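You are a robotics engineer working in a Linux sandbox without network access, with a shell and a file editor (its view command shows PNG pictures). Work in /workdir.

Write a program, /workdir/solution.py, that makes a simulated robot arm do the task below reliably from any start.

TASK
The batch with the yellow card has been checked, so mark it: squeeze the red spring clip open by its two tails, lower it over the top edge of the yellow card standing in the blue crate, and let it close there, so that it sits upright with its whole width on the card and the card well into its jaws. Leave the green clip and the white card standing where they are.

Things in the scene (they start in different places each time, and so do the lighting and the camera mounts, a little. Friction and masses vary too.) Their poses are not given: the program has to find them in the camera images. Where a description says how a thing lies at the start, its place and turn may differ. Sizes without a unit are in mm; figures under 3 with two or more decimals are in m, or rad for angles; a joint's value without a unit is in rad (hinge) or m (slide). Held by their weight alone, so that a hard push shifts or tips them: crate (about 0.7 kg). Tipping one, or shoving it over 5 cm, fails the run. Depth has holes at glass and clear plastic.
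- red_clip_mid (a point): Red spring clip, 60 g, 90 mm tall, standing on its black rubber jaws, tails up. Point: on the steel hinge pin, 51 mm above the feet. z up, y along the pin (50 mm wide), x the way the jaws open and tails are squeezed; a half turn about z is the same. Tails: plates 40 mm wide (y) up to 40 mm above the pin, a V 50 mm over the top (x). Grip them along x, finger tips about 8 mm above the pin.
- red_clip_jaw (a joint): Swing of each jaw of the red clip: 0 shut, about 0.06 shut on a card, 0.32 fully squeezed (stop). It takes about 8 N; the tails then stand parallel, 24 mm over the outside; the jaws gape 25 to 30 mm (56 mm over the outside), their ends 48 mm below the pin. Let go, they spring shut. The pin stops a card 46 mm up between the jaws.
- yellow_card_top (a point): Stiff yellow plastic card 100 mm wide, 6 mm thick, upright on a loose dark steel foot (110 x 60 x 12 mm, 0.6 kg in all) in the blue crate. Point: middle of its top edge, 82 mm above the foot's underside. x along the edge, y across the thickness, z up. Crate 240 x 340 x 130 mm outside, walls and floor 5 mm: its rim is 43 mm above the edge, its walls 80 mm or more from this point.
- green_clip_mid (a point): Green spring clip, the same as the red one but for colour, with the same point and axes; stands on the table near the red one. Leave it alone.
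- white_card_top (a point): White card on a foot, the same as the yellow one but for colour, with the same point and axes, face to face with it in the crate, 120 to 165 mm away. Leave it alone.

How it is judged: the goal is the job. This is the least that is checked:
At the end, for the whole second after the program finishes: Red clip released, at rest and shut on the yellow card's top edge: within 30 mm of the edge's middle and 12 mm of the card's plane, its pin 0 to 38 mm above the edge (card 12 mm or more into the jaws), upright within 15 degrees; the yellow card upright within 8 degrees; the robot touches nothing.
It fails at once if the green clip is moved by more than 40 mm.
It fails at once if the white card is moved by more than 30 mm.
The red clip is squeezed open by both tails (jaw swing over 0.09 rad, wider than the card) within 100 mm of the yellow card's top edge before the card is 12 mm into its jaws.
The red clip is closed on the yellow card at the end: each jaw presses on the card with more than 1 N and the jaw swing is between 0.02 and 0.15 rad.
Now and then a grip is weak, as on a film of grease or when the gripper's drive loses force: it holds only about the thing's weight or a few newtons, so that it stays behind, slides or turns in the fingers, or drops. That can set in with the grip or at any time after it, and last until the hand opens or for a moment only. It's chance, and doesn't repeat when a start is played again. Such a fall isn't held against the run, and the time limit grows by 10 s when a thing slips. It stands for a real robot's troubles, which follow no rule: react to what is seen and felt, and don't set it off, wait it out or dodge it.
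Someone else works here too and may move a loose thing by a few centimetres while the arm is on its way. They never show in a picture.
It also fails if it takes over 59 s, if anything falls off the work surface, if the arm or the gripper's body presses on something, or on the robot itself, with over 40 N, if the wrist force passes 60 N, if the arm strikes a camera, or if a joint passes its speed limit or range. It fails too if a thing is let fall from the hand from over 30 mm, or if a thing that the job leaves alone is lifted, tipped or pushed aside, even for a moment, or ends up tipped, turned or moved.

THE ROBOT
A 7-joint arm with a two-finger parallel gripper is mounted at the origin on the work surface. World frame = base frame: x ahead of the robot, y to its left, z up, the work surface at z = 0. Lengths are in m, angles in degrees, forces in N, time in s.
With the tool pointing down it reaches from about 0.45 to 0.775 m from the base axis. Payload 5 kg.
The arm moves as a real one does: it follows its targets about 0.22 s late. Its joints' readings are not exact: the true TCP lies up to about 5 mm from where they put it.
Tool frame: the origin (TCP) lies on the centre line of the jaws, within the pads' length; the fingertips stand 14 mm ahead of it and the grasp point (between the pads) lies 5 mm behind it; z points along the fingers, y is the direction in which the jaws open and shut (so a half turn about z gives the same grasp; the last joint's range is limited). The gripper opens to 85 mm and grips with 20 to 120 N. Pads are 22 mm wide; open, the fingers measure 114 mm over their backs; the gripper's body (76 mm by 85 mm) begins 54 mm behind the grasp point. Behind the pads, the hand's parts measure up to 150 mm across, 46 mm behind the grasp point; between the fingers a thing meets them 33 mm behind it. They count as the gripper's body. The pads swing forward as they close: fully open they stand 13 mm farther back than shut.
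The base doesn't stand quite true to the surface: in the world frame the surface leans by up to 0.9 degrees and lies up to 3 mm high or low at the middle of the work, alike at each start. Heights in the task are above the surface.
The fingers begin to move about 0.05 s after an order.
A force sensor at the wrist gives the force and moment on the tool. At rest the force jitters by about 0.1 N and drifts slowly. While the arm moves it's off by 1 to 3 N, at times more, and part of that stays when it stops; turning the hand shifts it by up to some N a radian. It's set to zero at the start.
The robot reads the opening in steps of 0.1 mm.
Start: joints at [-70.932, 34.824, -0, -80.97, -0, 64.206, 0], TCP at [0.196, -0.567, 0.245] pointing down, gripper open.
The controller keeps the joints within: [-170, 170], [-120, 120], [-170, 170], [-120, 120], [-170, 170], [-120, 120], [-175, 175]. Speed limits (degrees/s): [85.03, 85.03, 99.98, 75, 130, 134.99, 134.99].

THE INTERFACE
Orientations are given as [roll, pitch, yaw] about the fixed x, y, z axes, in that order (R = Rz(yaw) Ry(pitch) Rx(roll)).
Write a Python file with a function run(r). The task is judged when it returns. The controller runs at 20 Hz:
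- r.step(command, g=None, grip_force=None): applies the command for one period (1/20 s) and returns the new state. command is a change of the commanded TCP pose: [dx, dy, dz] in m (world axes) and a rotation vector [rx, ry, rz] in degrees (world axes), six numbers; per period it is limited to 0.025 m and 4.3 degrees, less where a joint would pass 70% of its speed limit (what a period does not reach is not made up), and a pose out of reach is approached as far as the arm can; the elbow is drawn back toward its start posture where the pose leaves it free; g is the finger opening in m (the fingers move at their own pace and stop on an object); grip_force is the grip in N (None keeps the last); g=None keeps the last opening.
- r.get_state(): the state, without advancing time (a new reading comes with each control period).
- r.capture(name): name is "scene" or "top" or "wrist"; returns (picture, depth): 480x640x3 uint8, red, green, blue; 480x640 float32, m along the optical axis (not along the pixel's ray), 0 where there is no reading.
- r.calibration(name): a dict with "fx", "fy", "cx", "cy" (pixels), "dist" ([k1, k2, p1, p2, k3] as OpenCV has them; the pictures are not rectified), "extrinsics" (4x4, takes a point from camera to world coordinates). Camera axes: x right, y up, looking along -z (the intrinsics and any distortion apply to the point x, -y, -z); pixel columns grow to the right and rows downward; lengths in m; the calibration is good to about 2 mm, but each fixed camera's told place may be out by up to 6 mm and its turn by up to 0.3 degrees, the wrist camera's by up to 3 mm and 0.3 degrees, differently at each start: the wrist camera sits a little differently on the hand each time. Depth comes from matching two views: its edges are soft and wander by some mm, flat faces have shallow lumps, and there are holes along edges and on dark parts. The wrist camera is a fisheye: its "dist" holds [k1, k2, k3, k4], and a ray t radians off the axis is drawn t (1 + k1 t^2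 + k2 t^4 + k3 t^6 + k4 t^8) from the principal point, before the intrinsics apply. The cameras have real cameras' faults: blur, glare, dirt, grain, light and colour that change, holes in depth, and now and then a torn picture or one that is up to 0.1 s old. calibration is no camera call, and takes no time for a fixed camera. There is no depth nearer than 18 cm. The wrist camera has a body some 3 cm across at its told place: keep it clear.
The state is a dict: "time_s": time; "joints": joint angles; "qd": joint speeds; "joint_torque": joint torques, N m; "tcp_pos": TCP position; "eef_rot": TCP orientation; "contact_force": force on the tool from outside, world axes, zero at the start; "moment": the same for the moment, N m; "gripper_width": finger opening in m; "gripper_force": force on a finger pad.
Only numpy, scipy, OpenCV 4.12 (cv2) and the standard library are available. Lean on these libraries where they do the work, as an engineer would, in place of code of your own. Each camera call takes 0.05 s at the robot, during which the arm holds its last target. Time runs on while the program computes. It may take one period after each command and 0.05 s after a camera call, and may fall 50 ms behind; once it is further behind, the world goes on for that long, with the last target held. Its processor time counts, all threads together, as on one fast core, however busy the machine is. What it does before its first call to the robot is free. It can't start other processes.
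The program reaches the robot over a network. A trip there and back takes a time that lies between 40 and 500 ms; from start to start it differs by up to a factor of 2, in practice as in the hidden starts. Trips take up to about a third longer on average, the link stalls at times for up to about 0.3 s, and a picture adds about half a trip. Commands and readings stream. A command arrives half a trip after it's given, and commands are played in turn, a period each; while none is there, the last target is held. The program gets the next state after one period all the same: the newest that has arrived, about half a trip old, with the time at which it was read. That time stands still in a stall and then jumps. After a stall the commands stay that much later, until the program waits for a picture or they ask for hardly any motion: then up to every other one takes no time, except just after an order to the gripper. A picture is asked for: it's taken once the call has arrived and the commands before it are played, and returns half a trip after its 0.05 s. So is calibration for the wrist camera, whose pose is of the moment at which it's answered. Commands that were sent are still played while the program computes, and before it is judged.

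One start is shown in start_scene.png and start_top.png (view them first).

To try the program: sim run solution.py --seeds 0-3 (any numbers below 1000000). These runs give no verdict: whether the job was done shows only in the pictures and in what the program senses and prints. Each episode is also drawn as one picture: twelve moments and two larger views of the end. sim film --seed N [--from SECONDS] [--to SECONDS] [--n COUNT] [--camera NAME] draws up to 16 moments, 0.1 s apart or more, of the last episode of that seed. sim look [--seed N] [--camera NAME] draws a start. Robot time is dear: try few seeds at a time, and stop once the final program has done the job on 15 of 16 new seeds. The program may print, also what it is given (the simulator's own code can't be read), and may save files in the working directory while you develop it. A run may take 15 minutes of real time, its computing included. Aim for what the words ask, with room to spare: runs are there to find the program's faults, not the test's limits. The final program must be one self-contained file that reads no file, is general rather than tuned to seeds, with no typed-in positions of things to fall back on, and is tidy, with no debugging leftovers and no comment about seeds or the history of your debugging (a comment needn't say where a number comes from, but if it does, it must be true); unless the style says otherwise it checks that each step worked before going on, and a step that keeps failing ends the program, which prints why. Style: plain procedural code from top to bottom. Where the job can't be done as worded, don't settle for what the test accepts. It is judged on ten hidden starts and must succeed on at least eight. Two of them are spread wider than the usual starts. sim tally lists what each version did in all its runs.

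View /workdir/start_scene.png

View /workdir/start_top.png

```bash
cd /workdir; ls -la; sim --help; sim run --help; sim look --help; sim film --help; nproc; python3 -c "import cv2,scipy;print(cv2.__version__,scipy.__version__)"; python3 -c "import matplotlib"
```

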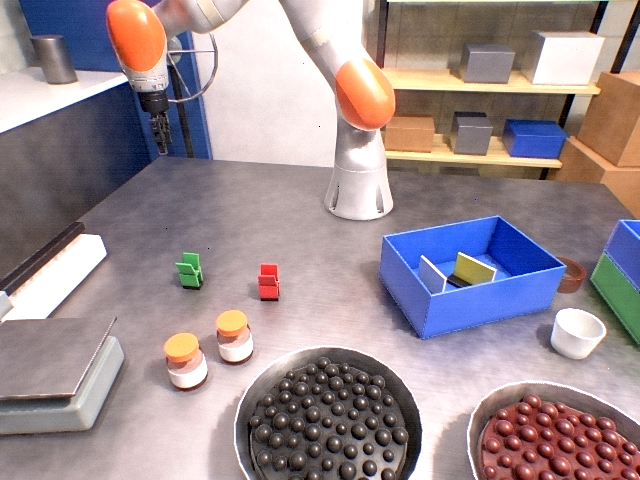

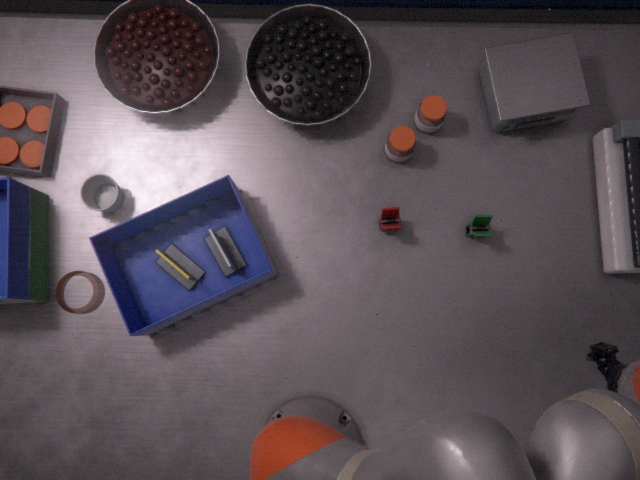

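```text
total 996
drwxr-xr-x  3 agent agent   4096 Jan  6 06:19 .
drwxr-xr-x 23 root  root    4096 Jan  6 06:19 ..
drwxr-xr-x  2 agent agent   4096 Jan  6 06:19 pics
-rw-r--r--  1 agent agent 537106 Jan  1  1970 start_scene.png
-rw-r--r--  1 agent agent 466128 Jan  1  1970 start_top.png
usage: sim [-h] {run,look,film,tally} ...

positional arguments:
  {run,look,film,tally}

options:
  -h, --help            show this help message and exit
usage: sim run [-h] [--seeds SEEDS] [--film] program

positional arguments:
  program

options:
  -h, --help     show this help message and exit
  --seeds SEEDS
  --film
usage: sim look [-h] [--seed SEED] [--camera CAMERA]

options:
  -h, --help       show this help message and exit
  --seed SEED
  --camera CAMERA
usage: sim film [-h] [--seed SEED] [--from START] [--to STOP] [--n N]
                [--camera CAMERA]

options:
  -h, --help       show this help message and exit
  --seed SEED
  --from START
  --to STOP
  --n N
  --camera CAMERA
4
4.12.0 1.16.1
Traceback (most recent call last):
  File "<string>", line 1, in <module>
    import matplotlib
ModuleNotFoundError: No module named 'matplotlib'
```

```bash
cd /workdir; mkdir -p d; cat > probe.py <<'E'
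import numpy as np, pickle, time, os
def run(r):
    s=r.get_state(); print(s)
    out={'s':s}
    for n in ('top','scene','wrist'):
        out[n]=r.capture(n); out[n+'_c']=r.calibration(n); print(n,out[n+'_c'], r.get_state()['time_s'])
    k=len(os.listdir('d'))
    pickle.dump(out,open('d/p%d_%d.pkl'%(k,int(time.time()*1000)%100000),'wb'))
E
sim run probe.py --seeds 0-5; ls d pics
```

```text
seed 0: ran (2.61 s)
  peaks (forces smoothed over 0.04 s; joint_speed as a share of its limit): {'wrist_N': 0.03, 'joint_speed': 0.0}
  printed:
    {'time_s': 0.0, 'joints': array([-7.09322712e+01,  3.48243297e+01,  1.88106958e-04, -8.09703393e+01,
           -5.63789690e-06,  6.42054568e+01,  1.79686033e-04]), 'qd': array([-0.09020673, -0.03131887, -0.07891454, -0.01013592,  0.04491253,
            0.11543354,  0.00148016]), 'joint_torque': array([ 1.84619359e-01, -5.83763986e+01, -4.38308760e-01,  2.37661193e+01,
           -6.33052732e-01,  3.21083136e-02,  1.31561266e-02]), 'tcp_pos': array([ 0.19600955, -0.56706904,  0.24532192]), 'eef_rot': array([-1.79999898e+02,  1.25819467e-04, -7.09322940e+01]), 'contact_force': array([0., 0., 0.]), 'moment': array([-0.00142449, -0.00092141, -0.00214265]), 'gripper_force': 0.0, 'gripper_width': 0.085426}
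    top {'fx': 605.4, 'fy': 605.4, 'cx': 328.0, 'cy': 245.0, 'dist': array([0.0334, 0.    , 0.    , 0.    , 0.    ]), 'extrinsics': array([[ 0.01100347,  0.99012844, -0.13973041,  0.29402812],
           [-0.99991466,  0.01187941,  0.00543626, -0.04156671],
           [ 0.00704251,  0.13965867,  0.99017466,  1.46254197],
           [ 0.        ,  0.        ,  0.        ,  1.        ]])} 0.2583
    scene {'fx': 405.6, 'fy': 405.6, 'cx': 321.8, 'cy': 253.4, 'dist': array([0.028, 0.   , 0.   , 0.   , 0.   ]), 'extrinsics': array([[-1.21812551e-01, -5.61297764e-01,  8.18600344e-01,
             1.30301209e+00],
           [ 9.92552285e-01, -6.99577683e-02,  9.97289921e-02,
             4.71901263e-02],
           [ 1.28979300e-03,  8.24651885e-01,  5.65639112e-01,
             6.68930065e-01],
           [ 0.00000000e+00,  0.00000000e+00,  0.00000000e+00,
             1.00000000e+00]])} 0.6417
    wrist {'fx': 419.3, 'fy': 419.0, 'cx': 319.5, 'cy': 239.5, 'dist': array([-0.012,  0.   ,  0.   ,  0.   ]), 'extrinsics': array([[-9.45131662e-01,  3.08883060e-01,  1.06383252e-01,
             2.26643891e-01],
           [-3.26688363e-01, -8.92691176e-01, -3.10446738e-01,
            -6.45102761e-01],
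           [-9.24347982e-04, -3.28167213e-01,  9.44619196e-01,
             3.73534678e-01],
           [ 0.00000000e+00,  0.00000000e+00,  0.00000000e+00,
             1.00000000e+00]])} 1.2167
seed 1: ran (3.09 s)
  peaks (forces smoothed over 0.04 s; joint_speed as a share of its limit): {'wrist_N': 0.03, 'joint_speed': 0.0}
  printed:
    {'time_s': 0.0, 'joints': array([-7.09321562e+01,  3.48244351e+01,  2.77456481e-05, -8.09704537e+01,
            2.68448662e-05,  6.42057610e+01, -4.75966094e-05]), 'qd': array([-0.0776779 ,  0.00049988,  0.08454839,  0.06398403,  0.05566736,
            0.05039913,  0.02602642]), 'joint_torque': array([ 1.86533174e-01, -5.83621580e+01, -4.31462786e-01,  2.37830711e+01,
           -6.20367388e-01,  3.75777009e-02,  1.29331571e-02]), 'tcp_pos': array([ 0.19600849, -0.56706661,  0.2453201 ]), 'eef_rot': array([-1.79999960e+02,  6.49808940e-04, -7.09320975e+01]), 'contact_force': array([0., 0., 0.]), 'moment': array([ 0.00211439, -0.00483763,  0.00143126]), 'gripper_force': 0.0, 'gripper_width': 0.085426}
    top {'fx': 605.4, 'fy': 605.4, 'cx': 328.0, 'cy': 245.0, 'dist': array([0.0334, 0.    , 0.    , 0.    , 0.    ]), 'extrinsics': array([[ 0.01423768,  0.98949105, -0.14389147,  0.29336416],
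           [-0.99950116,  0.01814111,  0.02585208, -0.02100999],
           [ 0.02819076,  0.14345162,  0.98925574,  1.44429529],
           [ 0.        ,  0.        ,  0.        ,  1.        ]])} 0.325
    scene {'fx': 405.6, 'fy': 405.6, 'cx': 321.8, 'cy': 253.4, 'dist': array([0.028, 0.   , 0.   , 0.   , 0.   ]), 'extrinsics': array([[-0.13916291, -0.58771392,  0.79701069,  1.28716342],
           [ 0.99001191, -0.06421382,  0.12551097,  0.06794069],
           [-0.02258544,  0.80651655,  0.59077996,  0.66925252],
           [ 0.        ,  0.        ,  0.        ,  1.        ]])} 0.8417
    wrist {'fx': 419.3, 'fy': 419.0, 'cx': 319.5, 'cy': 239.5, 'dist': array([-0.012,  0.   ,  0.   ,  0.   ]), 'extrinsics': array([[-9.45131719e-01,  3.08882903e-01,  1.06383206e-01,
             2.26645089e-01],
           [-3.26688200e-01, -8.92691267e-01, -3.10446648e-01,
            -6.45102176e-01],
           [-9.24303020e-04, -3.28167112e-01,  9.44619231e-01,
             3.73531306e-01],
           [ 0.00000000e+00,  0.00000000e+00,  0.00000000e+00,
             1.00000000e+00]])} 1.6417
seed 2: ran (2.73 s, 0.06 s of it while the program computed)
  peaks (forces smoothed over 0.04 s; joint_speed as a share of its limit): {'wrist_N': 0.03, 'joint_speed': 0.0}
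  printed:
    {'time_s': 0.0, 'joints': array([-7.09320014e+01,  3.48244390e+01,  1.01701428e-04, -8.09703500e+01,
           -9.82595737e-05,  6.42058532e+01,  2.90361677e-05]), 'qd': array([ 0.04888043,  0.03468435,  0.04338769, -0.07259784,  0.04509069,
            0.00668228, -0.00045798]), 'joint_torque': array([ 1.84362453e-01, -5.83752292e+01, -4.52746486e-01,  2.37659640e+01,
           -6.29151368e-01,  3.30748027e-02, -2.24733176e-03]), 'tcp_pos': array([ 0.19601029, -0.56706638,  0.24532071]), 'eef_rot': array([ 1.79999970e+02,  6.42260867e-04, -7.09319042e+01]), 'contact_force': array([0., 0., 0.]), 'moment': array([ 0.0005325 ,  0.0027781 , -0.00151306]), 'gripper_force': 0.0, 'gripper_width': 0.085426}
    top {'fx': 605.4, 'fy': 605.4, 'cx': 328.0, 'cy': 245.0, 'dist': array([0.0334, 0.    , 0.    , 0.    , 0.    ]), 'extrinsics': array([[ 2.31285175e-03,  9.90319714e-01, -1.38785857e-01,
             2.91184834e-01],
           [-9.99809951e-01, -3.96521703e-04, -1.94911464e-02,
            -4.96598600e-02],
           [-1.93574981e-02,  1.38804561e-01,  9.90130588e-01,
             1.44573219e+00],
           [ 0.00000000e+00,  0.00000000e+00,  0.00000000e+00,
             1.00000000e+00]])} 0.3417
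    scene {'fx': 405.6, 'fy': 405.6, 'cx': 321.8, 'cy': 253.4, 'dist': array([0.028, 0.   , 0.   , 0.   , 0.   ]), 'extrinsics': array([[-0.14289591, -0.55951454,  0.81640936,  1.27552601],
           [ 0.98968589, -0.08921852,  0.11207982,  0.0733918 ],
           [ 0.01012855,  0.82400457,  0.56649261,  0.66331965],
           [ 0.        ,  0.        ,  0.        ,  1.        ]])} 0.7
    wrist {'fx': 419.3, 'fy': 419.0, 'cx': 319.5, 'cy': 239.5, 'dist': array([-0.012,  0.   ,  0.   ,  0.   ]), 'extrinsics': array([[-9.45131708e-01,  3.08882942e-01,  1.06383192e-01,
             2.26644752e-01],
           [-3.26688232e-01, -8.92691186e-01, -3.10446848e-01,
            -6.45105439e-01],
           [-9.24398201e-04, -3.28167297e-01,  9.44619167e-01,
             3.73528572e-01],
           [ 0.00000000e+00,  0.00000000e+00,  0.00000000e+00,
             1.00000000e+00]])} 1.2667
seed 3: ran (2.78 s, 0.05 s of it while the program computed)
  peaks (forces smoothed over 0.04 s; joint_speed as a share of its limit): {'wrist_N': 0.03, 'joint_speed': 0.0}
  printed:
    {'time_s': 0.0, 'joints': array([-7.09321129e+01,  3.48244183e+01, -1.31481360e-05, -8.09703631e+01,
            1.81606829e-04,  6.42057004e+01,  6.52952296e-05]), 'qd': array([ 0.00415771,  0.05159391, -0.02486554, -0.05264932,  0.00358141,
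           -0.06676638, -0.01163105]), 'joint_torque': array([ 1.98820372e-01, -5.83691480e+01, -4.45311626e-01,  2.37529587e+01,
           -6.29521598e-01,  4.13404032e-02,  1.59052308e-02]), 'tcp_pos': array([ 0.19600954, -0.56706737,  0.24532084]), 'eef_rot': array([-1.79999844e+02,  4.81798845e-04, -7.09322680e+01]), 'contact_force': array([0., 0., 0.]), 'moment': array([-0.00140722, -0.00195629, -0.00299151]), 'gripper_force': 0.0, 'gripper_width': 0.085426}
    top {'fx': 605.4, 'fy': 605.4, 'cx': 328.0, 'cy': 245.0, 'dist': array([0.0334, 0.    , 0.    , 0.    , 0.    ]), 'extrinsics': array([[ 0.0148721 ,  0.99429818, -0.10559331,  0.32013255],
           [-0.99988297,  0.01516759,  0.00199586, -0.05295921],
           [ 0.00358607,  0.10555127,  0.9944074 ,  1.47862707],
           [ 0.        ,  0.        ,  0.        ,  1.        ]])} 0.35
    scene {'fx': 405.6, 'fy': 405.6, 'cx': 321.8, 'cy': 253.4, 'dist': array([0.028, 0.   , 0.   , 0.   , 0.   ]), 'extrinsics': array([[-0.15614374, -0.54930018,  0.82090708,  1.29253412],
           [ 0.98768089, -0.07818423,  0.13554954,  0.07318611],
           [-0.0102754 ,  0.83195945,  0.55474128,  0.66398028],
           [ 0.        ,  0.        ,  0.        ,  1.        ]])} 0.7333
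    wrist {'fx': 419.3, 'fy': 419.0, 'cx': 319.5, 'cy': 239.5, 'dist': array([-0.012,  0.   ,  0.   ,  0.   ]), 'extrinsics': array([[-9.45131709e-01,  3.08882901e-01,  1.06383301e-01,
             2.26644041e-01],
           [-3.26688229e-01, -8.92691263e-01, -3.10446630e-01,
            -6.45104170e-01],
           [-9.24212343e-04, -3.28167126e-01,  9.44619227e-01,
             3.73532301e-01],
           [ 0.00000000e+00,  0.00000000e+00,  0.00000000e+00,
             1.00000000e+00]])} 1.375
seed 4: ran (2.42 s)
  peaks (forces smoothed over 0.04 s; joint_speed as a share of its limit): {'wrist_N': 0.03, 'joint_speed': 0.0}
  printed:
    {'time_s': 0.0, 'joints': array([-7.09321291e+01,  3.48244399e+01,  6.92307118e-05, -8.09702709e+01,
            5.08313612e-05,  6.42056926e+01, -1.84235742e-04]), 'qd': array([-0.02930066, -0.03388233, -0.04729147,  0.01007063,  0.03644152,
           -0.03179801, -0.01185319]), 'joint_torque': array([ 1.89472939e-01, -5.83867542e+01, -4.50515603e-01,  2.37685755e+01,
           -6.35999823e-01,  5.18222603e-02, -5.69711485e-03]), 'tcp_pos': array([ 0.19600983, -0.56706805,  0.2453212 ]), 'eef_rot': array([-1.79999915e+02,  4.03353196e-04, -7.09319101e+01]), 'contact_force': array([0., 0., 0.]), 'moment': array([ 0.00555648, -0.00399089,  0.00596702]), 'gripper_force': 0.0, 'gripper_width': 0.085426}
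    top {'fx': 605.4, 'fy': 605.4, 'cx': 328.0, 'cy': 245.0, 'dist': array([0.0334, 0.    , 0.    , 0.    , 0.    ]), 'extrinsics': array([[-0.02712987,  0.98985142, -0.13949243,  0.31008465],
           [-0.99962882, -0.02651686,  0.00625162, -0.0500289 ],
           [ 0.00248928,  0.13961026,  0.9902034 ,  1.46824972],
           [ 0.        ,  0.        ,  0.        ,  1.        ]])} 0.2333
    scene {'fx': 405.6, 'fy': 405.6, 'cx': 321.8, 'cy': 253.4, 'dist': array([0.028, 0.   , 0.   , 0.   , 0.   ]), 'extrinsics': array([[-0.14417444, -0.51698755,  0.84376395,  1.31602642],
           [ 0.9894976 , -0.08428379,  0.11743403,  0.0637982 ],
           [ 0.01040369,  0.85183338,  0.52370951,  0.65829916],
           [ 0.        ,  0.        ,  0.        ,  1.        ]])} 0.5833
    wrist {'fx': 419.3, 'fy': 419.0, 'cx': 319.5, 'cy': 239.5, 'dist': array([-0.012,  0.   ,  0.   ,  0.   ]), 'extrinsics': array([[-9.45131697e-01,  3.08882945e-01,  1.06383277e-01,
             2.26645697e-01],
           [-3.26688263e-01, -8.92691249e-01, -3.10446633e-01,
            -6.45100562e-01],
           [-9.24249823e-04, -3.28167121e-01,  9.44619228e-01,
             3.73531098e-01],
           [ 0.00000000e+00,  0.00000000e+00,  0.00000000e+00,
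             1.00000000e+00]])} 1.05
seed 5: ran (2.7 s)
  peaks (forces smoothed over 0.04 s; joint_speed as a share of its limit): {'wrist_N': 0.03, 'joint_speed': 0.0}
  printed:
    {'time_s': 0.0, 'joints': array([-7.09321043e+01,  3.48243180e+01,  3.93312865e-05, -8.09705384e+01,
            7.26752065e-05,  6.42055481e+01, -2.19063113e-04]), 'qd': array([-0.04655259, -0.07178279,  0.01809643, -0.01147154,  0.04134717,
           -0.1226951 , -0.06152815]), 'joint_torque': array([ 1.95412657e-01, -5.83902130e+01, -4.37463869e-01,  2.37464038e+01,
           -6.38569572e-01,  2.95381733e-02,  1.89674994e-02]), 'tcp_pos': array([ 0.1960095 , -0.56706692,  0.24532079]), 'eef_rot': array([-1.79999912e+02,  4.04498584e-04, -7.09318845e+01]), 'contact_force': array([0., 0., 0.]), 'moment': array([-0.00046959,  0.00125693,  0.00201488]), 'gripper_force': 0.0, 'gripper_width': 0.085426}
    top {'fx': 605.4, 'fy': 605.4, 'cx': 328.0, 'cy': 245.0, 'dist': array([0.0334, 0.    , 0.    , 0.    , 0.    ]), 'extrinsics': array([[-0.0068808 ,  0.99120844, -0.13213053,  0.29724436],
           [-0.99991167, -0.00531744,  0.01218119, -0.04175047],
           [ 0.0113715 ,  0.13220267,  0.99115748,  1.47589669],
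           [ 0.        ,  0.        ,  0.        ,  1.        ]])} 0.425
    scene {'fx': 405.6, 'fy': 405.6, 'cx': 321.8, 'cy': 253.4, 'dist': array([0.028, 0.   , 0.   , 0.   , 0.   ]), 'extrinsics': array([[-0.14891286, -0.54348094,  0.82610739,  1.31518082],
           [ 0.98881619, -0.0749    ,  0.12896716,  0.06835517],
           [-0.00821575,  0.83607324,  0.54855633,  0.66535371],
           [ 0.        ,  0.        ,  0.        ,  1.        ]])} 0.8
    wrist {'fx': 419.3, 'fy': 419.0, 'cx': 319.5, 'cy': 239.5, 'dist': array([-0.012,  0.   ,  0.   ,  0.   ]), 'extrinsics': array([[-9.45131718e-01,  3.08882917e-01,  1.06383169e-01,
             2.26643872e-01],
           [-3.26688201e-01, -8.92691226e-01, -3.10446766e-01,
            -6.45106090e-01],
           [-9.24381349e-04, -3.28167211e-01,  9.44619197e-01,
             3.73530578e-01],
           [ 0.00000000e+00,  0.00000000e+00,  0.00000000e+00,
             1.00000000e+00]])} 1.3083
6 run
d:
p0_83978.pkl
p1_84538.pkl
p2_85926.pkl
p3_86105.pkl
p4_92890.pkl
p5_93063.pkl

pics:
```

```bash
cd /workdir; ls -R . | head -40; cat > v0.py <<'E'
import pickle,glob,cv2,numpy as np
T=[];S=[]
for f in sorted(glob.glob('d/p*.pkl')):
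    o=pickle.load(open(f,'rb')); T.append(o['top'][0]);S.append(o['scene'][0])
g=lambda L:np.vstack([np.hstack(L[:3]),np.hstack(L[3:])])[...,::-1]
cv2.imwrite('a.png',g(T));cv2.imwrite('b.png',g(S))
dv=lambda d,a,b:cv2.applyColorMap((np.clip((d-a)/(b-a),0,1)*255).astype('u1'),cv2.COLORMAP_TURBO)
cv2.imwrite('c.png',np.vstack([np.hstack([o['wrist'][0][...,::-1],dv(o['wrist'][1],.1,.5)]),np.hstack([dv(o['top'][1],1.2,1.6),dv(o['scene'][1],.6,1.4)])]))
E
python3 v0.py
```

View /workdir/a.png

View /workdir/b.png

View /workdir/c.png

```text
.:
d
pics
probe.py
start_scene.png
start_top.png

./d:
p0_83978.pkl
p1_84538.pkl
p2_85926.pkl
p3_86105.pkl
p4_92890.pkl
p5_93063.pkl

./pics:
```

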